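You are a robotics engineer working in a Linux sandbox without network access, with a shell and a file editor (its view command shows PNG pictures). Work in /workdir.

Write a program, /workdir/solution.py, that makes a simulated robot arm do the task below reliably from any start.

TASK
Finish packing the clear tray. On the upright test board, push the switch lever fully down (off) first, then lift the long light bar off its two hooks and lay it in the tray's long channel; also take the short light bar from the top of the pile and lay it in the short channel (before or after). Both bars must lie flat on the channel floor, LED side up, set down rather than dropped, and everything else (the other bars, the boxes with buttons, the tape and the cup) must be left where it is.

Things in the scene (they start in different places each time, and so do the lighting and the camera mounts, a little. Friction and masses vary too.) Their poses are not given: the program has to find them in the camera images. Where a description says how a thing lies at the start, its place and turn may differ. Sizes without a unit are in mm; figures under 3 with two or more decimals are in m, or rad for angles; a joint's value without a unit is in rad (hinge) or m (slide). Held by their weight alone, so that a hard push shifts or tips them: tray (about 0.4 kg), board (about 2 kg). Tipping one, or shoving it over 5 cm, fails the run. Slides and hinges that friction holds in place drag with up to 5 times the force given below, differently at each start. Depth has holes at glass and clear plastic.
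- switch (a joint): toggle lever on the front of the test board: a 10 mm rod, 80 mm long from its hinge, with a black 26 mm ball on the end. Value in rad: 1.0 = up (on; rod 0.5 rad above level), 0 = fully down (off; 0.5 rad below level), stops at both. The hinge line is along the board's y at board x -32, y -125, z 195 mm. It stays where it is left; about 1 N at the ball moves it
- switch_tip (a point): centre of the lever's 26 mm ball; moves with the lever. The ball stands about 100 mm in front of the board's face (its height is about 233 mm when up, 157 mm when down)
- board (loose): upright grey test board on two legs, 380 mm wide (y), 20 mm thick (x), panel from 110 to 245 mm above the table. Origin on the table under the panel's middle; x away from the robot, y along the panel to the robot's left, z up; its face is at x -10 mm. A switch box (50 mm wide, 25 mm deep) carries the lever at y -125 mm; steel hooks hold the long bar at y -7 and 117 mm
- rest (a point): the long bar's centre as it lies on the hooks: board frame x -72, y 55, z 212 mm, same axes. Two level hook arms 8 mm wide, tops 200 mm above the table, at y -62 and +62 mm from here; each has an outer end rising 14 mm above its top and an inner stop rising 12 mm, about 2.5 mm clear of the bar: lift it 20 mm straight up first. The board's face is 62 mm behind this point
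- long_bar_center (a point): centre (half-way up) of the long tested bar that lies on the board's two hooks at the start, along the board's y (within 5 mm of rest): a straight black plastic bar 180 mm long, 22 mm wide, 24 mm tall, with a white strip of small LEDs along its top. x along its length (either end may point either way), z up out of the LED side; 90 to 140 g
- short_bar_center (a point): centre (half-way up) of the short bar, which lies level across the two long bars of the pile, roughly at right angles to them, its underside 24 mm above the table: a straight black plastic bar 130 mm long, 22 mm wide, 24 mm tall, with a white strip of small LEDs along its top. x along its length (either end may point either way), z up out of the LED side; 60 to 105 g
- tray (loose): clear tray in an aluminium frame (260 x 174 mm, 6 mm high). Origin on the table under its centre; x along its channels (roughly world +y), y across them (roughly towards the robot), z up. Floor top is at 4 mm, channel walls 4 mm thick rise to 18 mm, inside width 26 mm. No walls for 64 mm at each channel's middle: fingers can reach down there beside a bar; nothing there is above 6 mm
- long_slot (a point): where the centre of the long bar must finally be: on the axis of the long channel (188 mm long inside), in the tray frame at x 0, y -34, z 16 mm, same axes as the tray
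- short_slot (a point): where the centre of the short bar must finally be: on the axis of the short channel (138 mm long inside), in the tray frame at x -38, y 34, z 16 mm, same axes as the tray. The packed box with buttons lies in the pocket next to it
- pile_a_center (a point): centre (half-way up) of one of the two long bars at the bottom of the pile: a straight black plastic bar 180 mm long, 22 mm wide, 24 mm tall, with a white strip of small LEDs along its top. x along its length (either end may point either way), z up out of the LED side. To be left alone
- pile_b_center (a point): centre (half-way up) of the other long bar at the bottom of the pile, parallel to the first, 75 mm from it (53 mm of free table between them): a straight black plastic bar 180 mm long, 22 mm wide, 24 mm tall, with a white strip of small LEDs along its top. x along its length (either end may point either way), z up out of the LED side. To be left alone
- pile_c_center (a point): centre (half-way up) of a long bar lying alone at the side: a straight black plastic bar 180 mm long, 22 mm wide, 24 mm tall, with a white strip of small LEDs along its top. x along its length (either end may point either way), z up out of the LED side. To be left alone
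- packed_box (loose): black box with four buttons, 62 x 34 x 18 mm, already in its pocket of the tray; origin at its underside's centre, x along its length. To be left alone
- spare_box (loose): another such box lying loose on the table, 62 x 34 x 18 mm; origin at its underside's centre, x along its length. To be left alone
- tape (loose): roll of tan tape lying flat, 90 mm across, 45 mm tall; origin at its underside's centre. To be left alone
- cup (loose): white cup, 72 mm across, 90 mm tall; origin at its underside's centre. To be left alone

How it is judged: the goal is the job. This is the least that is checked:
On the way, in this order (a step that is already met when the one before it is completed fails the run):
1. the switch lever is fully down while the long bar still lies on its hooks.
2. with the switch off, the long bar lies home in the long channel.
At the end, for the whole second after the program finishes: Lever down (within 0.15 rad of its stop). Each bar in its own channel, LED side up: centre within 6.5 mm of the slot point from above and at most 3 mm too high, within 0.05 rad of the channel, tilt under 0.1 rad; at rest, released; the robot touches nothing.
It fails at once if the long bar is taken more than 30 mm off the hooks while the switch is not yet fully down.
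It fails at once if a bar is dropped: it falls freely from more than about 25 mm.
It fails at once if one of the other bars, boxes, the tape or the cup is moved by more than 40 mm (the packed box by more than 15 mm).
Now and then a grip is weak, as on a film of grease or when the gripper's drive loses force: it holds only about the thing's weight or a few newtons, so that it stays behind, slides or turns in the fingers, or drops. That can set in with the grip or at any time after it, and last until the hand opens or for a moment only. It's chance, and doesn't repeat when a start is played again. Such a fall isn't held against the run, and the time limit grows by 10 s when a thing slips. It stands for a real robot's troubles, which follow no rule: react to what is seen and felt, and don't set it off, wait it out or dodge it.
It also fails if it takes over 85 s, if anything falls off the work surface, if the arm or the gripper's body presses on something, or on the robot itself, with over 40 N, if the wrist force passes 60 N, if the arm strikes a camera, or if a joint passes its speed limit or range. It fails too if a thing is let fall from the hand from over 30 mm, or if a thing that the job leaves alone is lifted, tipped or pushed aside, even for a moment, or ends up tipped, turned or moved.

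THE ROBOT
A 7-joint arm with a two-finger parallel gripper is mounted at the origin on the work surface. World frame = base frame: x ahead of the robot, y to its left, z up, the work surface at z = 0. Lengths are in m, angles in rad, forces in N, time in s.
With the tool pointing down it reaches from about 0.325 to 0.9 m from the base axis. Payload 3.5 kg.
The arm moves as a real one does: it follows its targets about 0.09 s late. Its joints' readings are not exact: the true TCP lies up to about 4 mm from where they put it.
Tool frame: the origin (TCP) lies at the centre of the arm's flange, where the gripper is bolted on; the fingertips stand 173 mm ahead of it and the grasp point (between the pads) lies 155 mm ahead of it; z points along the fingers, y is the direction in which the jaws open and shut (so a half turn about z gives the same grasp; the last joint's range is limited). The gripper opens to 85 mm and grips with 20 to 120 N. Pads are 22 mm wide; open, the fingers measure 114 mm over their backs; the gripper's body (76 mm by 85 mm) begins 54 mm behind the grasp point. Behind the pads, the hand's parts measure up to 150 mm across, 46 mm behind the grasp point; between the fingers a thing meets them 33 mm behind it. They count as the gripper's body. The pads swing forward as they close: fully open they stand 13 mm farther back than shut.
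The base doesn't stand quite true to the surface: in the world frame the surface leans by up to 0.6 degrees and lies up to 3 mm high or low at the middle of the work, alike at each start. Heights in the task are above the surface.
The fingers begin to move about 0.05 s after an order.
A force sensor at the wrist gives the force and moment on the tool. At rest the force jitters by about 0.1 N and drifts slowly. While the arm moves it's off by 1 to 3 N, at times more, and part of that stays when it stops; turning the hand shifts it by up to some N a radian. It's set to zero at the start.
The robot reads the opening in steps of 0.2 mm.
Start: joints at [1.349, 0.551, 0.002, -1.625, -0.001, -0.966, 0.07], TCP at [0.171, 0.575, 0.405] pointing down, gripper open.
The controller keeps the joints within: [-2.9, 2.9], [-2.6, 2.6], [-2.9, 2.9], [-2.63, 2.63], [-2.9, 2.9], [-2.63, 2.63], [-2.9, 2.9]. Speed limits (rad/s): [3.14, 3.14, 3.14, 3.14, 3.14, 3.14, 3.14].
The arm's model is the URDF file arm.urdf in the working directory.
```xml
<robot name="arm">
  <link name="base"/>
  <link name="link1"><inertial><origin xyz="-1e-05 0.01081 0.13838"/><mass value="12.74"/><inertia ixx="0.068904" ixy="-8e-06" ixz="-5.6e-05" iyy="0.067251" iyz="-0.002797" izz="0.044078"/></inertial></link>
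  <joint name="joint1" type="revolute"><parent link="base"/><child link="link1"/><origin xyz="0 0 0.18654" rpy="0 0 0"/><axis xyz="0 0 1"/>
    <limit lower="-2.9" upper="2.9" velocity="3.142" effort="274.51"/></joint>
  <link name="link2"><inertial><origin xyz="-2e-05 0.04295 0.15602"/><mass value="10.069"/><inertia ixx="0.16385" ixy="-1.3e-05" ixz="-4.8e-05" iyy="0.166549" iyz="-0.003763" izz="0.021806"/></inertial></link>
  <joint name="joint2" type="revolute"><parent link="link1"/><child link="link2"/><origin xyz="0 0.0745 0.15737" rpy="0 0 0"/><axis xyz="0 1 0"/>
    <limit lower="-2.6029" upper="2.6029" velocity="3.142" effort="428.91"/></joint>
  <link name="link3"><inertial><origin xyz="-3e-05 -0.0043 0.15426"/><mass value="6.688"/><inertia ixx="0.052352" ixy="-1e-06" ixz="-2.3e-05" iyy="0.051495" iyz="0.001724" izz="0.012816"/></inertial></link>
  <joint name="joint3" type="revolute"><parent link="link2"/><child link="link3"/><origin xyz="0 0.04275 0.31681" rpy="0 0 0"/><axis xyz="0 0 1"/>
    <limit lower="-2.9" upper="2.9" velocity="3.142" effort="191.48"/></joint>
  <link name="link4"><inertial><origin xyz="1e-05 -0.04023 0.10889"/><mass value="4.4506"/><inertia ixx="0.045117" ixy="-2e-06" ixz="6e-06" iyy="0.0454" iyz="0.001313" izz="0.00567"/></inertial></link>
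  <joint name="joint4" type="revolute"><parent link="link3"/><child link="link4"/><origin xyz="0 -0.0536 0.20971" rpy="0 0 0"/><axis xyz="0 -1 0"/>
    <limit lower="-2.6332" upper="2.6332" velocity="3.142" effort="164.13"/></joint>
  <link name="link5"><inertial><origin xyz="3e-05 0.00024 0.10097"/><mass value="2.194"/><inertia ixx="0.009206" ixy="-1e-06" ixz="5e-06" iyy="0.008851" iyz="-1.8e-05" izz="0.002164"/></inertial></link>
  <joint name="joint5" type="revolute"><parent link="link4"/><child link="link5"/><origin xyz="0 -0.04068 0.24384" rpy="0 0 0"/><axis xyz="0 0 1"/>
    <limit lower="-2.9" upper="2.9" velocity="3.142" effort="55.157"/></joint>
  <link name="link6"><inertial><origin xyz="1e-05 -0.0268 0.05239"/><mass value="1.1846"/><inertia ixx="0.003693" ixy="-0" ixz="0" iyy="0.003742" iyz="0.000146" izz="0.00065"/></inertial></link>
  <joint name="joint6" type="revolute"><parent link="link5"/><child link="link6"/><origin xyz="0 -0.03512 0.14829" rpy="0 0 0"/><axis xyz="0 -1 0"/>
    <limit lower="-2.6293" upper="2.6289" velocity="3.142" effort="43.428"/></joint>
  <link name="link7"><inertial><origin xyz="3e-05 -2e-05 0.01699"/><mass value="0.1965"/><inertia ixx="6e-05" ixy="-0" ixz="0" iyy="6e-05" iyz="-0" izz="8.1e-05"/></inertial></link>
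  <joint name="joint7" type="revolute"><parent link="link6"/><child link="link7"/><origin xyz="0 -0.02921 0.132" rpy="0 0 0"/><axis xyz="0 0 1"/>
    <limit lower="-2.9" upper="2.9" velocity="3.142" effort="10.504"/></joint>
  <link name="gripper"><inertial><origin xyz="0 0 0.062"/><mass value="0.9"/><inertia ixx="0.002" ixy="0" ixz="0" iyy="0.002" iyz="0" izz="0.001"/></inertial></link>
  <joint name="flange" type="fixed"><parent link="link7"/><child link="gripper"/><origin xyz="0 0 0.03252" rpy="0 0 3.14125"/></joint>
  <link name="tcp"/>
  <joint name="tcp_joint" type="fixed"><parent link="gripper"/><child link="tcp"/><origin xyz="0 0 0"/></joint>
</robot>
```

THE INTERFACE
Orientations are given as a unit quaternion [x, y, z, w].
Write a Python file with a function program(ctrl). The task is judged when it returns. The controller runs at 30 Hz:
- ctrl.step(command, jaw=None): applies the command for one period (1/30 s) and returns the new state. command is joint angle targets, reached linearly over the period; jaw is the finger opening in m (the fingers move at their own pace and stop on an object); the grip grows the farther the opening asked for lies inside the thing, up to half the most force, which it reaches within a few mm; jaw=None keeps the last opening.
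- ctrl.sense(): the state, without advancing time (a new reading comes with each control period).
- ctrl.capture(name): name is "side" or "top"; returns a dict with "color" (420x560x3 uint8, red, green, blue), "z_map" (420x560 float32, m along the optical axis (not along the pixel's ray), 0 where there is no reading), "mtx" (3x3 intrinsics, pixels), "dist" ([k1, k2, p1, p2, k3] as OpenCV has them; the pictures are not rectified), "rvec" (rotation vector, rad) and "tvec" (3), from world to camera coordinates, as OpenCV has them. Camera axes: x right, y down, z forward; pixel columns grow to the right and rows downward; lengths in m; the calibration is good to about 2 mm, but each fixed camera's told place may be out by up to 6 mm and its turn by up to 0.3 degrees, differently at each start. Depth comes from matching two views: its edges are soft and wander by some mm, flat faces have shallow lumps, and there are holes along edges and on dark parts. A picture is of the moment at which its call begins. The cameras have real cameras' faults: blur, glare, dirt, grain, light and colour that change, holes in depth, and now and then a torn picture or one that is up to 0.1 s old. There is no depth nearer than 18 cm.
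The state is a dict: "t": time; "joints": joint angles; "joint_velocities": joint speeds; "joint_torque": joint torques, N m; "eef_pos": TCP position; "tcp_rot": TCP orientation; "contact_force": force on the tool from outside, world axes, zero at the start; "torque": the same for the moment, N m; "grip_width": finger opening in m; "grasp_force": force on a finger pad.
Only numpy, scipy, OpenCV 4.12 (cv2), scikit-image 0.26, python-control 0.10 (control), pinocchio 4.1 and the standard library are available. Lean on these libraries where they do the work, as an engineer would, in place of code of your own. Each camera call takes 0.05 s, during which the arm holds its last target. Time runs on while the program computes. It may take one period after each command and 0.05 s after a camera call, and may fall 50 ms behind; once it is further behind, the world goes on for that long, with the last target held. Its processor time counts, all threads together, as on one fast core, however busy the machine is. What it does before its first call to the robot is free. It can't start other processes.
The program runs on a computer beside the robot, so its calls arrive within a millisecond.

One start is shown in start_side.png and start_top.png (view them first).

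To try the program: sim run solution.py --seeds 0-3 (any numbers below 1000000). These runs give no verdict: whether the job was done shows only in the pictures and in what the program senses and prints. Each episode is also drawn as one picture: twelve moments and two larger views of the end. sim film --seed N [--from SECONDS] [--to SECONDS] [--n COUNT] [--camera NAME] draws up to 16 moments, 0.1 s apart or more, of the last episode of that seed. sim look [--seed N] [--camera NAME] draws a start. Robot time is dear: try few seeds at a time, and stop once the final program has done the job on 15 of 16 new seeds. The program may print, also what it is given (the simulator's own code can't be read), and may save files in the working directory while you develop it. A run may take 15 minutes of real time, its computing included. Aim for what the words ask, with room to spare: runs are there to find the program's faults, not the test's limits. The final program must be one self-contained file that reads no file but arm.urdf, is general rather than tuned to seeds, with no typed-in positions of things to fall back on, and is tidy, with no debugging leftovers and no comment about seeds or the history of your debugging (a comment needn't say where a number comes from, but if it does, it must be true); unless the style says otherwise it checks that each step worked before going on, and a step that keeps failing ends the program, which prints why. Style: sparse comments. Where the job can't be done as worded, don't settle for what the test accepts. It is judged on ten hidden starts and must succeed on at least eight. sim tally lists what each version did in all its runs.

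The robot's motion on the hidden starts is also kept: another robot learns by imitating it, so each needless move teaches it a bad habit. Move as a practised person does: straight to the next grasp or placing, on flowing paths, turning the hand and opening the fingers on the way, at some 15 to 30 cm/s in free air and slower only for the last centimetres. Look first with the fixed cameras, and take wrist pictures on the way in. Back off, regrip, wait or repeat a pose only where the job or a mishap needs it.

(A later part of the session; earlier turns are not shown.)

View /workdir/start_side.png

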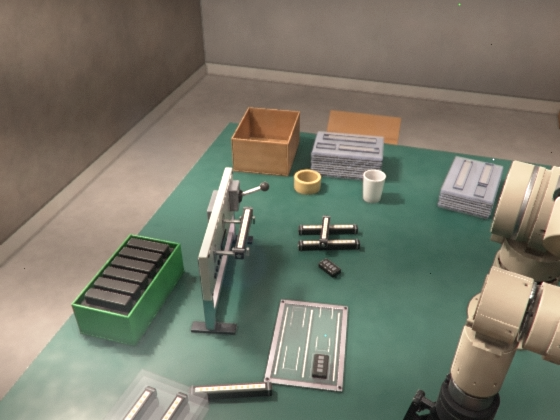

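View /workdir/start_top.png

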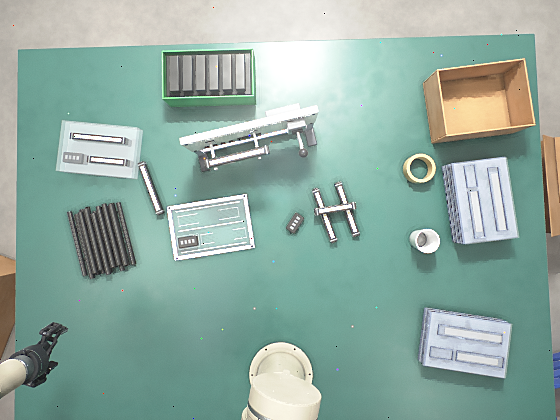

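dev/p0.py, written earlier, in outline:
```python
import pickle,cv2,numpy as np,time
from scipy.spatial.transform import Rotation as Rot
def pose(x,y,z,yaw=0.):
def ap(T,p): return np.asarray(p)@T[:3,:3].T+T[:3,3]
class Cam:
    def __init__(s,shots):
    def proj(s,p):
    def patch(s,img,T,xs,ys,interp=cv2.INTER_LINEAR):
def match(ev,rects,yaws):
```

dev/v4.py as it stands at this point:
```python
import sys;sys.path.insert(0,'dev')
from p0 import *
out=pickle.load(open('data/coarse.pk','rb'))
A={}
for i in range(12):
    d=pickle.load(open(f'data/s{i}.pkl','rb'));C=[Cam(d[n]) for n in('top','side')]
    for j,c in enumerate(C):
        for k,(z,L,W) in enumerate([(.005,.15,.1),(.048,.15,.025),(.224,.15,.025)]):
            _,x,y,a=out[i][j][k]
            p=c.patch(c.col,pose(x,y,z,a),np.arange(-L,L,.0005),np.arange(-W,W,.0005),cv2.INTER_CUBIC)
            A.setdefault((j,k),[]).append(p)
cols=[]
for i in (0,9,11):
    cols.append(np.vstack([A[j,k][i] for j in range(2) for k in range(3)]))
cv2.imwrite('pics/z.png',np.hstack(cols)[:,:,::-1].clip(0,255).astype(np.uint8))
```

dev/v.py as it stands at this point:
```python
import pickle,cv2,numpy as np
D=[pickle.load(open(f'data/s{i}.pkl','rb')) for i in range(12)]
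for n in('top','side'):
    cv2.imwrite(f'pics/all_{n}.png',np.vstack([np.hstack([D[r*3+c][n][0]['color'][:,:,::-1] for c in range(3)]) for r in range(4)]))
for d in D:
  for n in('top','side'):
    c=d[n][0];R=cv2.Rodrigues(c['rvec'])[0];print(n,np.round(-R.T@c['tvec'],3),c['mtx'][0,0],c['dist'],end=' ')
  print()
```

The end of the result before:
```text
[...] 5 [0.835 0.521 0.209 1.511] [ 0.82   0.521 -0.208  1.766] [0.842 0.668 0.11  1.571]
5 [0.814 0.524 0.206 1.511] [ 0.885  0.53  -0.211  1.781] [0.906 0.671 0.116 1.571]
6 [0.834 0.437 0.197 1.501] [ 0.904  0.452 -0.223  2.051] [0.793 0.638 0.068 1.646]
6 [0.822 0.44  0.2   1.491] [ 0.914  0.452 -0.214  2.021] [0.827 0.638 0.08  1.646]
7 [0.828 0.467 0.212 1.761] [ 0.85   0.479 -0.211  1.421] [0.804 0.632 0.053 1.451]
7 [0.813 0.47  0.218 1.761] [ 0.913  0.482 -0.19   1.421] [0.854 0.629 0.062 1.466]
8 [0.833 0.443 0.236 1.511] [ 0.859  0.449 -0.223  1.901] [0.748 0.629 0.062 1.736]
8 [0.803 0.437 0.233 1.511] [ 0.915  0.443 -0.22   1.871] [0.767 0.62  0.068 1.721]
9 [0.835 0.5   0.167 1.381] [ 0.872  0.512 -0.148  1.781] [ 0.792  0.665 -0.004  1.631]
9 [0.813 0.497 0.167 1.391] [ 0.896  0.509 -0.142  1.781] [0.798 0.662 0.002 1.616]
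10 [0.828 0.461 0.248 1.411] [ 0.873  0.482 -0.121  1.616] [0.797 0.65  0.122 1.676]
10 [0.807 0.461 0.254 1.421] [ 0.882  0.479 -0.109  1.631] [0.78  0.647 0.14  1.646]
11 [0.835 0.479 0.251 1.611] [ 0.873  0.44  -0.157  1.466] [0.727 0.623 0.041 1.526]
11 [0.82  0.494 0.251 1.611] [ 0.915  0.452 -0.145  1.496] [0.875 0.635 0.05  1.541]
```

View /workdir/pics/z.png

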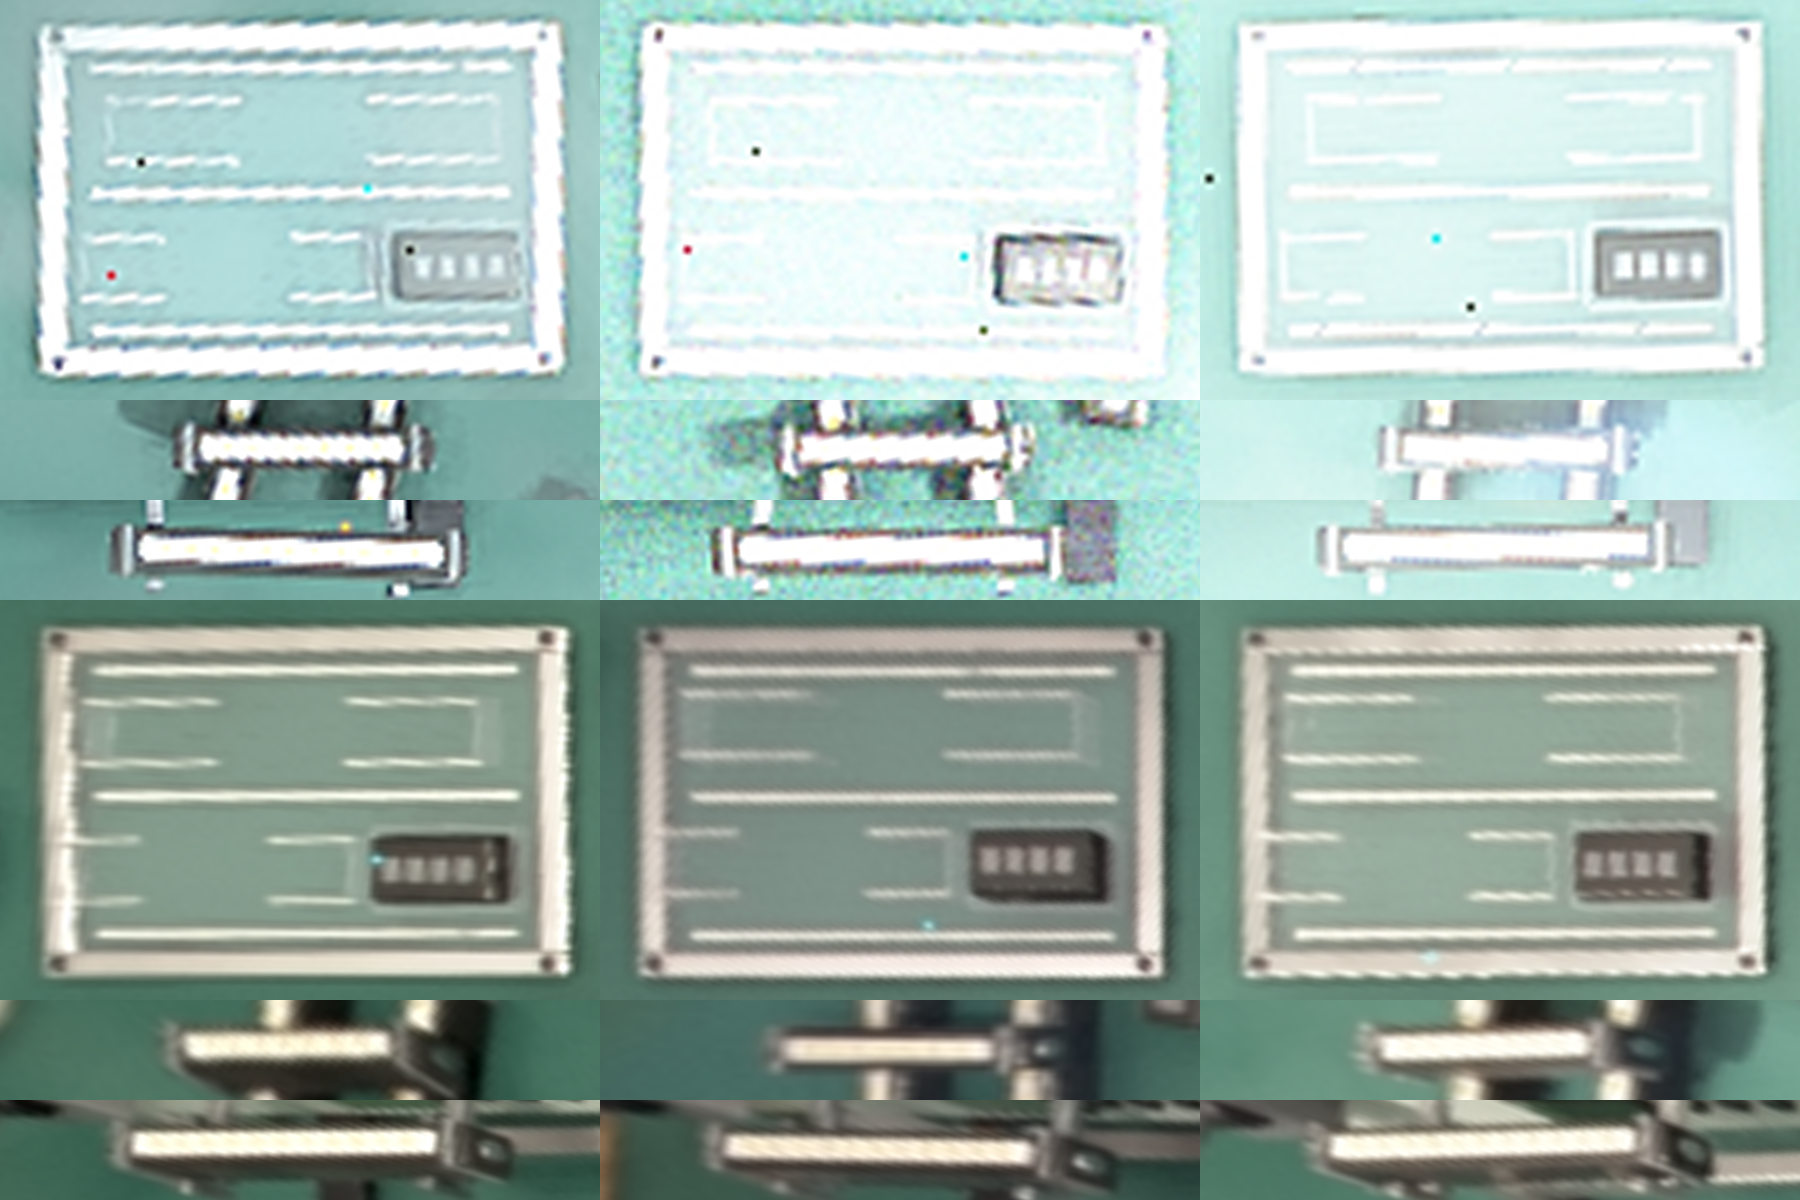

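```bash
cd /workdir; cat > dev/v5.py <<'E'
import sys;sys.path.insert(0,'dev')
from p0 import *
from scipy.ndimage import gaussian_filter1d as gf
from scipy.signal import find_peaks
out=pickle.load(open('data/coarse.pk','rb'))
def edges(s,p,th=.25):
    d=gf(p,4,order=1);m=abs(d).max();return ' '.join(f"{'+' if d[k]>0 else '|'}{s[k]*1e3:.1f}" for k in find_peaks(abs(d),height=th*m)[0])
for i in (1,4,5,10):
    d=pickle.load(open(f'data/s{i}.pkl','rb'));C=[Cam(d[n]) for n in('top','side')]
    for j,c in enumerate(C):
        g=c.col.mean(2);hole=np.isnan(c.z).astype(np.float32);s=np.arange(-.14,.14,.00025)
        _,x,y,a=out[i][j][0];T=pose(x,y,.005,a);print(i,j)
        print(' tray y',edges(s,c.patch(g,T,np.arange(-.01,.01,.002),s).mean(1)))
        print(' tray x mid',edges(s,c.patch(g,T,s,np.arange(-.001,.0011,.001)).mean(0),.15))
        print(' hole y',edges(s,c.patch(hole,T,np.arange(-.1,.1,.002),s).mean(1),.7),' x',edges(s,c.patch(hole,T,s,np.arange(-.06,.01,.002)).mean(0),.5))
        for k,z in((1,.048),(2,.224)):
            _,x,y,a=out[i][j][k];T=pose(x,y,z,a);t=np.arange(-.02,.02,.00025)
            print(' bar',edges(t,c.patch(g,T,np.arange(-.01,.01,.002),t).mean(1)),' x',edges(s,c.patch(g,T,s,np.arange(-.002,.0021,.001)).mean(0),.3),'h',np.round(np.nanmedian(c.patch(c.h,T,np.arange(-.05,.05,.002),[-.003,0,.003]))*1e3,1))
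E
python dev/v5.py
```

```text
1 0
 tray y +-85.7 |-73.0 +-66.7 |-63.0 +-3.5 |0.3 +18.8 +65.8 |69.5 +75.5 |88.0
 tray x mid |-133.8 +-129.8 |-117.2 +-41.0 +10.0 |51.3 |76.5 +83.3 |102.3 +118.0 |130.5
 hole y +-73.7 |-67.0 +-62.2 |-4.2 +0.5 |64.8 +69.3 |76.0  x +-117.5 |117.8
 bar +-5.2 |4.8  x +-56.2 |-52.7 +-46.7 |52.5 +58.3 |62.0 +67.8 h 50.0
 bar +-6.0 |5.0  x +-85.0 |-81.5 +-76.2 |75.0 +78.3 |83.5 h 224.3
1 1
 tray y +-86.2 |-75.5 +-67.2 |-62.7 +-4.2 |0.5 +16.8 |21.0 +46.8 |51.0 +65.3 |69.5 +76.8 |87.8
 tray x mid +-130.0 |-118.5 +-114.2 +-13.0 |19.0 |105.8 +120.3 |132.0
 hole y +-74.0 |-67.2 +-63.0 |-4.0 +0.0 |65.3 +69.0 |76.3  x +-115.0 |119.8
 bar +-7.7 |3.8 |17.3  x +-64.2 |38.0 |45.5 +58.5 |72.8 +93.3 h 46.7
 bar +-10.2 |1.5 +17.3  x +-96.2 +-93.0 +-82.7 |66.5 +73.3 |77.5 +91.5 |103.0 +108.0 h 224.2
4 0
 tray y +-87.5 |-75.0 +-68.7 |-65.0 +-5.5 |-2.0 +16.5 +63.5 |67.0 +73.0 |85.5
 tray x mid +-131.0 |-118.2 +114.8 |130.0
 hole y +-75.7 |-68.2 +-64.2 |-5.7 +-1.5 |63.0 +67.3 |74.3  x +-118.8 |117.3
 bar +-4.7 |7.3 +13.3  x +-62.2 |-56.5 +-52.7 |47.5 +53.3 |57.3 h 48.4
 bar |-13.2 +-9.7 |3.5 +10.3  x |-93.2 +-88.0 |-83.2 +-79.7 |70.8 +75.5 |80.5 h 223.6
4 1
 tray y +-85.5 |-74.2 +-67.5 |-61.5 +-4.7 |1.5 +15.5 |20.3 +45.8 |50.5 +64.3 |70.5 +76.8 |88.3
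 tray x mid +-129.2 |-117.2 +-105.2 |107.5 +118.3 |132.3 +137.3
 hole y +-73.2 |-66.5 +-62.5 |-3.5 +0.5 |65.5 +69.5 |76.5  x +-115.2 |119.0
 bar +-8.5 |5.8  x +-73.0 +-64.5 |36.5 |47.0 +61.3 |69.0 |71.8 +90.0 h 49.2
 bar +-8.2 |5.0  x +-88.2 +-82.2 |72.8 |80.8 |87.5 +92.3 |103.3 h 224.3
5 0
 tray y +-88.0 |-75.0 +-68.7 |-64.7 +-6.2 |-0.5 +15.8 +47.5 |51.3 +63.5 |67.8 +73.5 |86.3
 tray x mid +-130.2 |-117.5 +-104.7 |-101.0 |-20.5 |18.3 |57.3 +118.5 |128.8 +135.3
 hole y +-75.5 |-68.7 +-64.5 |-5.7 +-1.5 |63.5 +67.5 |74.5  x +-118.8 |117.0
 bar +-6.0 |6.5 +11.3  x |-68.0 +-62.0 |-58.2 +-53.0 |48.8 +52.3 |60.5 +64.8 h 47.9
 bar |-12.5 +-7.0 |4.0  x |-94.0 +-86.5 |-83.0 +-78.0 |72.8 +78.0 |82.8 h 225.2
5 1
 tray y +-88.2 |-76.0 +-69.2 |-64.5 +-6.0 |-1.7 +12.5 |16.5 +43.3 |47.3 +63.0 |67.5 +74.3 |86.0
 tray x mid +-130.5 |-118.8 +119.0 |130.8
 hole y +-75.7 |-69.0 +-65.2 |-6.0 +-2.2 |63.3 +66.8 |74.0  x +-116.0 |118.5
 bar +-2.5 |7.3 +13.0  x +-51.0 |47.5 |56.8 +70.5 |84.0 +102.0 h 51.9
 bar |-13.2 +-8.5 |2.8  x +-86.5 |65.5 |73.8 |80.5 h 224.9
10 0
 tray y +-88.2 |-75.5 +-69.5 |-64.5 +-6.0 |-1.7 +62.8 |67.0 +73.8 |86.8
 tray x mid |-134.2 +-128.0 |-117.5 |-48.7 +16.3 |22.8 |55.5 |72.3 +118.8 |130.8 +137.0
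 hole y +-76.2 |-69.2 +-65.2 |-6.2 +-2.2 |62.8 +66.8 |73.8  x +-117.0 |119.0
 bar +-5.5 |6.3  x +-59.5 |-56.0 +-52.5 |50.0 +53.5 |59.3 h 48.4
 bar |-12.5 +-7.5 |4.3  x |-89.7 +-84.5 |-79.2 +-76.0 |76.0 +81.0 |84.5 h 224.6
10 1
 tray y +-86.0 |-74.7 +-67.0 |-62.5 +-4.0 |0.3 +14.5 |18.8 +65.0 |69.3 +76.3 |87.5
 tray x mid +-129.0 |-117.8 +-105.0 |-96.0 |87.3 +97.3 |107.3 +118.5 |130.0
 hole y +-73.5 |-66.7 +-63.0 |-3.7 +0.0 |65.3 +68.8 |76.0  x +-116.2 |118.3
 bar +-7.7 |3.3  x +-58.5 |43.0 |52.0 +64.8 |70.0 h 48.3
 bar |-12.0 +-7.0 |4.3  x +-96.2 +-86.5 |63.0 |73.3 h 224.6
```

```bash
cd /workdir; cat > dev/see.py <<'E'
"""Switch the test board off and pack the short and the long light bar into the clear tray.

Poses are 4x4 matrices in the table frame (z = 0 on the surface) unless named otherwise.
The hand's frame has its origin between the fingertips, y along the jaws' travel and z up the fingers.
"""
import os
from collections import namedtuple

import cv2
import numpy as np
import pinocchio as pin
from numpy.linalg import inv, norm
from scipy.ndimage import gaussian_filter1d
from scipy.optimize import least_squares

DT = 1 / 30
UP = np.array([0.0, 0.0, 1.0])

BAR_WIDTH, BAR_HEIGHT = 0.022, 0.024
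STRIP_WIDTH, STRIP_INSET = 0.0115, 0.0143
Bar = namedtuple("Bar", "name length start_height slot")
SHORT = Bar("short bar", 0.130, 0.036, (-0.038, 0.034, 0.016))
LONG = Bar("long bar", 0.180, 0.212, (0.0, -0.034, 0.016))

REST = np.array([-0.072, 0.055, 0.212])
HINGE = np.array([-0.032, -0.125, 0.195])
LEVER, LEVER_SWING, BALL_RADIUS = 0.080, 0.5, 0.013


class Failure(Exception):
    pass


# ---------------------------------------------------------------- geometry

def pose(position=(0, 0, 0), rotvec=(0, 0, 0)):
    T = np.eye(4)
    T[:3, :3] = pin.exp3(np.array(rotvec, float))
    T[:3, 3] = position
    return T


def flat_pose(x, y, z, yaw=0.0):
    return pose((x, y, z), (0, 0, yaw))


def yaw_of(T):
    return np.arctan2(T[1, 0], T[0, 0])


def apply(T, points):
    return np.asarray(points) @ T[:3, :3].T + T[:3, 3]


def grid(xs, ys, z=0.0):
    x, y = np.meshgrid(xs, ys)
    return np.dstack([x, y, np.full_like(x, z)])


def ball_centre(angle):
    """In the board's frame, for the rod `angle` above level."""
    return HINGE + LEVER * np.array([-np.cos(angle), 0, np.sin(angle)])


# ---------------------------------------------------------------- cameras

class Camera:
    def __init__(self, shot):
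        self.matrix, self.dist = shot["mtx"], shot["dist"]
        self.told = inv(pose(shot["tvec"], shot["rvec"]))
        self.pose = self.told
        self.table_normal = self.table_distance = None

    def project(self, points):
        local = apply(inv(self.pose), points)
        x, y = local[..., 0] / local[..., 2], local[..., 1] / local[..., 2]
        k1, k2, p1, p2, k3 = self.dist
        r2 = x * x + y * y
        radial = 1 + r2 * (k1 + r2 * (k2 + r2 * k3))
        u = (x * radial + 2 * p1 * x * y + p2 * (r2 + 2 * x * x)) * self.matrix[0, 0] + self.matrix[0, 2]
        v = (y * radial + 2 * p2 * x * y + p1 * (r2 + 2 * y * y)) * self.matrix[1, 1] + self.matrix[1, 2]
        return u.astype(np.float32), v.astype(np.float32), local[..., 2]


class View:
    """One or more pictures of a still scene from one camera."""

    def __init__(self, camera, shots):
        self.camera = camera
        greys = [cv2.transform(s["color"].astype(np.float32), np.full((1, 3), 1 / 3)) for s in shots]
        self.grey = sum(greys) / len(shots)
        hits = sum((s["z_map"] > 0).astype(np.float32) for s in shots)
        self.holes = 1 - hits / len(shots)
        self.depth = sum(s["z_map"] for s in shots) / np.where(hits > 0, hits, np.nan)

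    def sample(self, image, points):
        u, v, _ = self.camera.project(points.reshape(len(points), -1, 3))
        return cv2.remap(image, u, v, cv2.INTER_LINEAR).reshape(points.shape[:-1])

    def surface(self, points):
        """What the camera sees on its line of sight to each point of a grid; NaN in depth holes."""
        u, v, z = self.camera.project(points)
        seen = cv2.remap(self.depth, u, v, cv2.INTER_NEAREST, borderValue=np.nan)
        eye = self.camera.pose[:3, 3]
        return eye + (points - eye) * (seen / z)[..., None]

    def heights(self, points):
        return self.surface(points)[..., 2]


def level(view):
    """Fit the table's plane in depth and move the camera so that it lies at z = 0."""
    camera = view.camera
    points = view.surface(grid(np.arange(0.2, 0.85, 0.007), np.arange(-0.45, 0.45, 0.007))).reshape(-1, 3)
    points = points[np.abs(points[:, 2]) < 0.03]
    if len(points) < 1000:
        raise Failure("the table is not visible")
    rows = np.c_[points[:, :2], np.ones(len(points))]
    keep = np.ones(len(points), bool)
    for _ in range(4):
        plane = np.linalg.lstsq(rows[keep], points[keep, 2], rcond=None)[0]
        error = points[:, 2] - rows @ plane
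        keep = np.abs(error) < 2.5 * error[keep].std()
    camera.pose = inv(pose((0, 0, plane[2]), (plane[1], -plane[0], 0))) @ camera.pose
    camera.table_normal, camera.table_distance = camera.pose[2, :3], camera.pose[2, 3]


# ---------------------------------------------------------------- coarse search

def match(evidence, xs, ys, boxes, yaws):
    """Best (score, x, y, yaw) of a pattern of (x, y, length, width, weight) boxes, later ones on top."""
    cell = xs[1] - xs[0]
    reach = int(max(np.hypot(abs(x) + a / 2, abs(y) + b / 2) for x, y, a, b, _ in boxes) / cell) + 1
    gx, gy = np.meshgrid(*[np.arange(-reach, reach + 1) * cell] * 2)
    pattern = np.zeros(gx.shape)
    for x, y, a, b, weight in boxes:
        cover = np.clip((a / 2 - abs(gx - x)) / cell + 0.5, 0, 1) * np.clip((b / 2 - abs(gy - y)) / cell + 0.5, 0, 1)
        pattern += (weight - pattern) * cover
    pattern = (pattern / np.abs(pattern).sum()).astype(np.float32)
    evidence = evidence.astype(np.float32)
    results = []
    for yaw in yaws:
        turn = cv2.getRotationMatrix2D((reach, reach), -np.degrees(yaw), 1)
        scores = cv2.filter2D(evidence, -1, cv2.warpAffine(pattern, turn, pattern.shape), borderType=cv2.BORDER_CONSTANT)
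        _, score, _, (i, j) = cv2.minMaxLoc(scores)
        results.append((score, xs[i], ys[j], yaw))
    return max(results)


def search(evidence_at, boxes, yaws, z):
    """Find a pattern anywhere within the arm's reach, then again finely around the best place."""
    xs, ys = np.arange(0.2, 0.9, 0.006), np.arange(-0.55, 0.55, 0.006)
    _, x, y, yaw = match(evidence_at(grid(xs, ys, z)), xs, ys, boxes, yaws)
    span = max(np.hypot(a, b) for _, _, a, b, _ in boxes) / 2 + 0.005
    xs, ys = np.arange(x - span, x + span, 0.003), np.arange(y - span, y + span, 0.003)
    fine = yaw + (yaws[1] - yaws[0]) * np.linspace(-0.75, 0.75, 7)
    return match(evidence_at(grid(xs, ys, z)), xs, ys, boxes, fine)


def solid_at(views, points, tolerance=0.011):
    """+1 where the views show a surface at the points' height, -1 where they don't, 0 if unknown."""
    votes = [np.sign(tolerance - np.abs(view.heights(points) - points[..., 2])) for view in views]
    return np.nansum(votes, axis=0) / len(views)


def search_tray(view):
    def clear_at(points):
        heights = view.heights(points)
        return np.where(np.isnan(heights), 1.0, np.where(heights < 0.012, -1.0, 0.0))

    boxes = [(0, 0, 0.276, 0.190, -1), (0, 0, 0.236, 0.150, 1)]
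    score, x, y, yaw = search(clear_at, boxes, np.pi / 2 + np.arange(-0.8, 0.81, 0.08), 0.004)
    if score < 0.6:
        raise Failure("the tray was not found")
    return flat_pose(x, y, 0, yaw)


def search_bar(views, bar):
    boxes = [(0, 0, bar.length + 0.03, BAR_WIDTH + 0.03, -0.4), (0, 0, bar.length, BAR_WIDTH, 1)]
    score, x, y, yaw = search(lambda points: solid_at(views, points), boxes, np.arange(0, np.pi, 0.1),
                              bar.start_height + BAR_HEIGHT / 2 - 0.002)
    if score < 0.5:
        raise Failure(f"the {bar.name} was not found")
    return flat_pose(x, y, bar.start_height, yaw)


def locate_board(top_view, long_bar):
    """The board's pose from the bar on its hooks, shifted to where the lever's ball is seen."""
    board = long_bar @ pose((0, 0, 0), (0, 0, -np.pi / 2)) @ pose(-REST)
    around_ball = board @ pose(ball_centre(LEVER_SWING))
    span = np.arange(-0.035, 0.0351, 0.001)
    evidence = solid_at([top_view], apply(around_ball, grid(span, span)), 0.025)
    boxes = [(0, 0, 0.044, 0.044, -0.6), (0.011, 0, 0.022, 0.012, 0), (0, 0, 0.022, 0.022, 1)]
    score, x, y, _ = match(evidence, span, span, boxes, [0.0])
    if score < 0.3 or max(abs(x), abs(y)) > 0.015:
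        return board
    return board @ pose((np.clip(x / 2, -0.003, 0.003), y, 0))


def lever_is_down(views, board):
    span = np.linspace(-0.007, 0.007, 7)

    def ball_seen(angle):
        points = apply(board, grid(span, span) + ball_centre(angle))
        gaps = [norm(view.surface(points) - points, axis=-1) for view in views]
        return max(np.mean(gap < 0.022) for gap in gaps)

    return ball_seen(-LEVER_SWING) > max(0.3, ball_seen(-LEVER_SWING + 0.3))


# ---------------------------------------------------------------- fine measurement
# A mark is a row (x, y, z, nx, ny, width, span) in a thing's frame: a bright line of that width
# across the direction n, or for width 0 an edge that darkens along n, averaged over +-span.

TRAY_MARKS = np.array(
    [(x, y, z, 0, 1, width, 0.012) for x in np.linspace(-0.088, 0.088, 8)
     for y, z, width in [(-0.081, 0.005, 0.012), (-0.066, 0.005, 0.004), (-0.003, 0.005, 0.004),
                         (0.066, 0.005, 0.004), (0.081, 0.005, 0.012)]]
    + [(x, y, 0.004, 1, 0, 0.012, 0.010) for x in (-0.124, 0.124) for y in np.linspace(-0.06, 0.06, 7)])
TRAY_HOLE_MARKS = np.array(
    [(x, 0.075 * s, 0.005, 0, s, 0, 0.02) for x in np.linspace(-0.09, 0.09, 4) for s in (-1, 1)]
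    + [(0.118 * s, y, 0.005, s, 0, 0, 0.012) for y in (-0.045, -0.02) for s in (-1, 1)])

Sighting = namedtuple("Sighting", "camera marks rays")


def bar_marks(bar):
    end, top = bar.length / 2 - STRIP_INSET, BAR_HEIGHT / 2
    along = np.linspace(0.006 - end, end - 0.006, round(end / 0.004))
    return np.array([(x, 0, top, 0, 1, STRIP_WIDTH, 0.004) for x in along]
                    + [(s * end, y, top, s, 0, 0, 0.002) for s in (-1, 1) for y in (-0.0015, 0.0015)])


def read_marks(view, image, thing, marks, reach, least=1.0):
    """Look for each mark within `reach` of where it would be with the thing at that pose."""
    step, pad = 0.0005, 8
    count = round(reach / step)
    offsets = np.arange(-count - pad, count + pad + 1) * step
    normal = np.c_[marks[:, 3:5], np.zeros(len(marks))]
    tangent = np.cross(UP, normal) * marks[:, 6:7]
    patch = (marks[:, None, None, :3] + offsets[:, None, None] * normal[:, None, None]
             + np.linspace(-1, 1, 7)[:, None] * tangent[:, None, None])

    def slope(side):
        points = patch + (side * marks[:, 5:6] / 2 * normal)[:, None, None]
        profile = view.sample(image, apply(thing, points)).mean(axis=2)
        return np.maximum(-side * gaussian_filter1d(profile, 2.5, order=1)[:, pad:-pad] / (step * 1000), 0)

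    rise, fall = slope(-1), slope(1)
    score = np.where(marks[:, 5:6] > 0, np.sqrt(rise * fall), fall)
    rows, peak = np.arange(len(marks)), score.argmax(axis=1)
    inner = np.clip(peak, 1, 2 * count - 1)
    before, best, after = (score[rows, inner + k] for k in (-1, 0, 1))
    good = (peak == inner) & (best > max(least, 0.3 * np.percentile(best, 80)))
    shift = (inner - count + (after - before) / (2 * (2 * best - before - after) + 1e-9)) * step
    found = marks[:, :3] + shift[:, None] * normal
    return Sighting(view.camera, marks[good], apply(inv(view.camera.pose) @ thing, found[good]))


def mark_errors(sighting, camera_in_thing):
    eye, marks = camera_in_thing[:3, 3], sighting.marks
    rays = sighting.rays @ camera_in_thing[:3, :3].T
    hits = eye + rays * ((marks[:, 2] - eye[2]) / rays[:, 2])[:, None]
    return np.sum((hits[:, :2] - marks[:, :2]) * marks[:, 3:5], axis=1)


def robust(errors, sigma):
    """Residuals whose squares sum to a Cauchy loss."""
    return np.sign(errors) * 1.5 * np.sqrt(np.log1p((errors / (1.5 * sigma)) ** 2))


def read_tray(view, tray, reach):
    return [read_marks(view, view.grey, tray, TRAY_MARKS, reach),
            read_marks(view, view.holes, tray, TRAY_HOLE_MARKS, min(reach, 0.004), 0.1)]


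def adjust(cameras, things, sightings, table):
    """Bundle adjustment of the cameras and the things; returns the table's pose in the robot's frame."""
    names = list(things)

    def unpack(v):
        eyes = {c: c.pose @ pose(d[:3], d[3:]) for c, d in zip(cameras, v[3:15].reshape(2, 6))}
        poses = {n: things[n] @ flat_pose(d[0], d[1], 0, d[2]) for n, d in zip(names, v[15:].reshape(-1, 3))}
        return table @ pose((0, 0, v[0]), (v[1], v[2], 0)), eyes, poses

    def residuals(v):
        surface, eyes, poses = unpack(v)
        out = [[apply(surface, (0.55, 0, 0))[2] / 0.002], surface[:2, 2] / 0.005]
        for camera, eye in eyes.items():
            error = inv(camera.told) @ surface @ eye
            out += [error[:3, 3] / 0.003, pin.log3(error[:3, :3]) / 0.0025,
                    (eye[:2, :3] @ camera.table_normal) / 0.001, [(eye[2, 3] - camera.table_distance) / 0.002]]
        for name, pose_ in poses.items():
            back = inv(pose_)
            out += [robust(mark_errors(s, back @ eyes[s.camera]), 0.0007) for s in sightings[name]]
        return np.concatenate(out + [v[15:] / 0.05])

    fit = least_squares(residuals, np.zeros(15 + 3 * len(names)), method="lm", x_scale=0.003, ftol=1e-3)
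    table, eyes, poses = unpack(fit.x)
    for camera in cameras:
        camera.pose = eyes[camera]
    things.update(poses)
    return table


def survey(views):
    """Register both cameras and find the tray and the two bars."""
    cameras = [view.camera for view in views]
    for view in views:
        level(view)
    trays = [search_tray(view) for view in views]
    if norm(trays[0][:3, 3] - trays[1][:3, 3]) > 0.04:
        raise Failure("the cameras disagree about the tray")
    sightings = {"tray": [s for view, tray in zip(views, trays) for s in read_tray(view, tray, 0.005)]}
    middle = (trays[0][:3, 3] + trays[1][:3, 3]) / 2
    for camera, tray in zip(cameras, trays):
        camera.pose = pose(middle - tray[:3, 3]) @ camera.pose
    things = {"tray": flat_pose(*middle, (yaw_of(trays[0]) + yaw_of(trays[1])) / 2)}
    table = adjust(cameras, things, sightings, np.eye(4))
    for bar in (SHORT, LONG):
        things[bar] = search_bar(views, bar)
    for reach in (0.007, 0.003):
        sightings["tray"] = [s for view in views for s in read_tray(view, things["tray"], 0.003)]
        for bar in (SHORT, LONG):
            sightings[bar] = [read_marks(view, view.grey, things[bar], bar_marks(bar), reach) for view in views]
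        table = adjust(cameras, things, sightings, table)
    survey.s = sightings
    return table, things
E
cat > dev/t1.py <<'E'
import sys,pickle,time;sys.path.insert(0,'dev')
from see import *
cv2.setNumThreads(1)
np.set_printoptions(precision=2,suppress=True,linewidth=200)
for i in range(12):
    d=pickle.load(open(f'data/s{i}.pkl','rb'));t=time.process_time()
    V=[View(Camera(d[n][0]),d[n][:3]) for n in('top','side')]
    table,th=survey(V);b=locate_board(V[0],th[LONG]);t=time.process_time()-t
    b0=th[LONG] @ pose((0, 0, 0), (0, 0, -np.pi / 2)) @ pose(-REST)
    print(i,f'{t:.2f}s table',apply(table,(.55,0,0))[2].round(4)*1e3,table[:2,2]*1e3,'dz',np.array([v.camera.pose[2,3]-v.camera.table_distance for v in V])*1e3,'ball',(inv(b0)@b)[:2,3]*1e3,lever_is_down(V,b))
    for n,S in survey.s.items():
        o=''
        for s in S:
            e=mark_errors(s,inv(th[n])@s.camera.pose)*1e3;m=s.marks
            lat=m[:,4]!=0
            o+=f' | {len(e)} lat {np.median(e[lat]*m[lat,4]):.2f}±{e[lat].std():.2f} lon {np.mean(e[~lat]*m[~lat,3]):.2f} ({np.mean(e[~lat]):.2f})'
        print('    ',str(getattr(n,'name',n))[:4],o)
E
OMP_NUM_THREADS=1 python dev/t1.py 2>&1 | grep -v -i warn
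```

```text
0 0.25s table 0.5 [ 4.36 -4.99] dz [2.65 0.24] ball [-2. -3.] False
     tray  | 54 lat -0.02±0.13 lon 0.13 (0.13) | 12 lat -0.29±0.38 lon -0.56 (0.36) | 54 lat 0.03±0.16 lon -0.15 (-0.15) | 12 lat 0.10±0.23 lon 0.94 (-0.87)
     shor  | 17 lat -0.02±0.11 lon -0.01 (-0.01) | 17 lat -0.07±0.29 lon 0.03 (-0.35)
     long  | 23 lat 0.07±0.19 lon -0.22 (0.43) | 23 lat -0.05±0.08 lon 0.17 (-0.18)
1 0.25s table -0.1 [ 3.91 -4.62] dz [-0.87 -2.03] ball [-3.  2.] False
     tray  | 54 lat 0.02±0.40 lon 0.19 (0.19) | 11 lat 0.32±0.67 lon -0.46 (-0.40) | 52 lat 0.03±0.36 lon -0.40 (-0.40) | 11 lat 0.06±0.19 lon 1.30 (-0.42)
     shor  | 17 lat -0.01±0.20 lon -0.43 (-1.01) | 17 lat 0.00±0.12 lon -0.05 (-0.13)
     long  | 23 lat -0.06±0.17 lon -0.03 (-0.23) | 23 lat 0.12±0.20 lon 0.23 (-0.30)
2 0.25s table 0.9 [-1.79 -4.68] dz [-1.91 -1.45] ball [-2.  4.] False
     tray  | 54 lat -0.04±0.08 lon 0.01 (0.01) | 12 lat 0.03±0.34 lon -0.63 (0.97) | 53 lat 0.05±0.27 lon -0.04 (-0.04) | 12 lat 0.43±0.41 lon 0.48 (-0.69)
     shor  | 17 lat 0.00±0.08 lon -0.20 (-0.41) | 17 lat -0.09±0.40 lon 0.14 (-0.12)
     long  | 23 lat 0.02±0.19 lon 0.10 (-0.15) | 23 lat -0.07±0.09 lon -0.12 (0.02)
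3 0.24s table 2.1 [ 2.12 -1.33] dz [ 1.5  -0.58] ball [-1.  3.] False
     tray  | 54 lat -0.01±0.27 lon 0.04 (0.04) | 12 lat 0.08±0.20 lon -0.17 (0.17) | 54 lat -0.06±0.12 lon -0.14 (-0.14) | 12 lat 0.45±0.56 lon 1.27 (-0.80)
     shor  | 17 lat 0.07±0.49 lon 0.10 (-0.09) | 17 lat 0.02±0.17 lon -0.16 (-0.26)
     long  | 23 lat 0.02±0.26 lon -0.14 (-0.22) | 23 lat -0.05±0.08 lon 0.26 (-0.64)
4 0.24s table 0.7 [ 1.66 -5.69] dz [-0.26 -0.57] ball [-1.5  7. ] False
     tray  | 54 lat -0.08±0.44 lon 0.02 (0.02) | 10 lat 0.09±0.94 lon -0.13 (0.27) | 54 lat 0.01±0.20 lon -0.16 (-0.16) | 12 lat 0.19±0.22 lon 1.16 (-0.82)
     shor  | 17 lat 0.01±0.21 lon -0.29 (-0.54) | 17 lat -0.06±0.27 lon 0.37 (0.69)
     long  | 23 lat 0.00±0.10 lon 0.06 (0.08) | 23 lat -0.02±0.10 lon 0.16 (1.14)
5 0.24s table -1.0 [ 3.43 -4.76] dz [-2.41 -1.14] ball [-2.5  7. ] False
     tray  | 54 lat -0.01±0.20 lon 0.09 (0.09) | 12 lat -0.13±0.32 lon -0.63 (0.88) | 54 lat 0.04±0.12 lon -0.16 (-0.16) | 11 lat 0.07±0.12 lon 1.46 (-0.25)
     shor  | 17 lat 0.08±0.26 lon 0.03 (0.11) | 17 lat -0.08±0.12 lon 0.73 (-1.54)
     long  | 23 lat 0.13±0.45 lon -0.07 (-0.49) | 23 lat 0.02±0.19 lon -0.01 (-0.50)
6 0.25s table 1.9 [ 0.6  -2.41] dz [-2.04 -2.58] ball [-0.5  0. ] False
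     tray  | 54 lat 0.07±0.19 lon 0.01 (0.01) | 12 lat -0.28±0.66 lon -0.02 (0.22) | 54 lat 0.06±0.21 lon -0.22 (-0.22) | 12 lat -0.13±0.21 lon 1.64 (-0.86)
     shor  | 17 lat -0.01±0.14 lon -0.07 (0.01) | 17 lat -0.01±0.20 lon 0.09 (-0.48)
     long  | 23 lat -0.02±0.43 lon 0.07 (-0.02) | 23 lat 0.03±0.09 lon -0.08 (0.33)
7 0.24s table 1.1 [ 0.41 -4.86] dz [-1.85  1.59] ball [ 0. -2.] False
     tray  | 54 lat -0.04±0.17 lon 0.17 (0.17) | 12 lat 0.08±0.40 lon -0.34 (0.09) | 52 lat -0.03±0.14 lon -0.41 (-0.41) | 11 lat 0.33±0.36 lon 1.38 (-0.14)
     shor  | 17 lat -0.17±0.22 lon -0.18 (-0.13) | 17 lat 0.05±0.15 lon 0.52 (0.83)
     long  | 23 lat 0.07±0.26 lon -0.42 (0.45) | 23 lat -0.09±0.12 lon 0.47 (0.45)
8 0.25s table 1.8 [ 3.95 -4.12] dz [0.49 1.98] ball [-1.  4.] False
     tray  | 54 lat -0.04±0.15 lon 0.01 (0.01) | 12 lat -0.10±0.29 lon 0.14 (0.60) | 54 lat 0.00±0.22 lon -0.29 (-0.29) | 12 lat -0.08±0.13 lon 1.51 (-0.59)
     shor  | 17 lat -0.02±0.06 lon 0.19 (-0.67) | 17 lat -0.09±0.25 lon -0.49 (0.69)
     long  | 23 lat 0.09±0.26 lon -0.30 (-0.52) | 23 lat 0.01±0.10 lon 0.45 (-0.69)
9 0.24s table -0.6 [ 2.89 -4.17] dz [-1.33 -1.74] ball [-0.5 -4. ] False
     tray  | 48 lat -0.08±0.42 lon 0.22 (0.22) | 12 lat 0.25±0.65 lon -0.87 (0.54) | 54 lat 0.08±0.25 lon -0.23 (-0.23) | 12 lat 0.24±0.27 lon 1.58 (-0.99)
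     shor  | 17 lat 0.08±0.30 lon -0.02 (-0.00) | 17 lat -0.02±0.15 lon 0.19 (0.87)
     long  | 23 lat 0.05±0.16 lon -0.20 (0.11) | 23 lat -0.03±0.07 lon 0.32 (-0.19)
10 0.25s table -0.1 [ 3.83 -7.66] dz [-2.21 -0.32] ball [-2.  3.] False
     tray  | 54 lat 0.02±0.14 lon 0.09 (0.09) | 12 lat -0.27±0.52 lon 0.06 (0.44) | 54 lat 0.04±0.22 lon -0.31 (-0.31) | 12 lat 0.24±0.19 lon 1.72 (-0.69)
     shor  | 17 lat -0.06±0.24 lon -0.19 (0.27) | 17 lat 0.02±0.19 lon 0.20 (0.28)
     long  | 23 lat 0.16±0.30 lon -0.11 (-0.04) | 23 lat -0.06±0.05 lon 0.66 (-0.94)
11 0.25s table 1.8 [ 3.57 -5.24] dz [-0.05  1.68] ball [-1.  6.] False
     tray  | 54 lat -0.03±0.37 lon 0.39 (0.39) | 12 lat -0.10±0.50 lon -0.68 (-0.50) | 54 lat 0.01±0.13 lon -0.32 (-0.32) | 12 lat -0.10±0.17 lon 1.52 (-0.82)
     shor  | 17 lat -0.03±0.57 lon -0.08 (-0.00) | 17 lat 0.10±0.10 lon 0.21 (0.53)
     long  | 23 lat -0.01±0.23 lon -0.30 (0.13) | 23 lat 0.03±0.17 lon 0.32 (-0.03)
```

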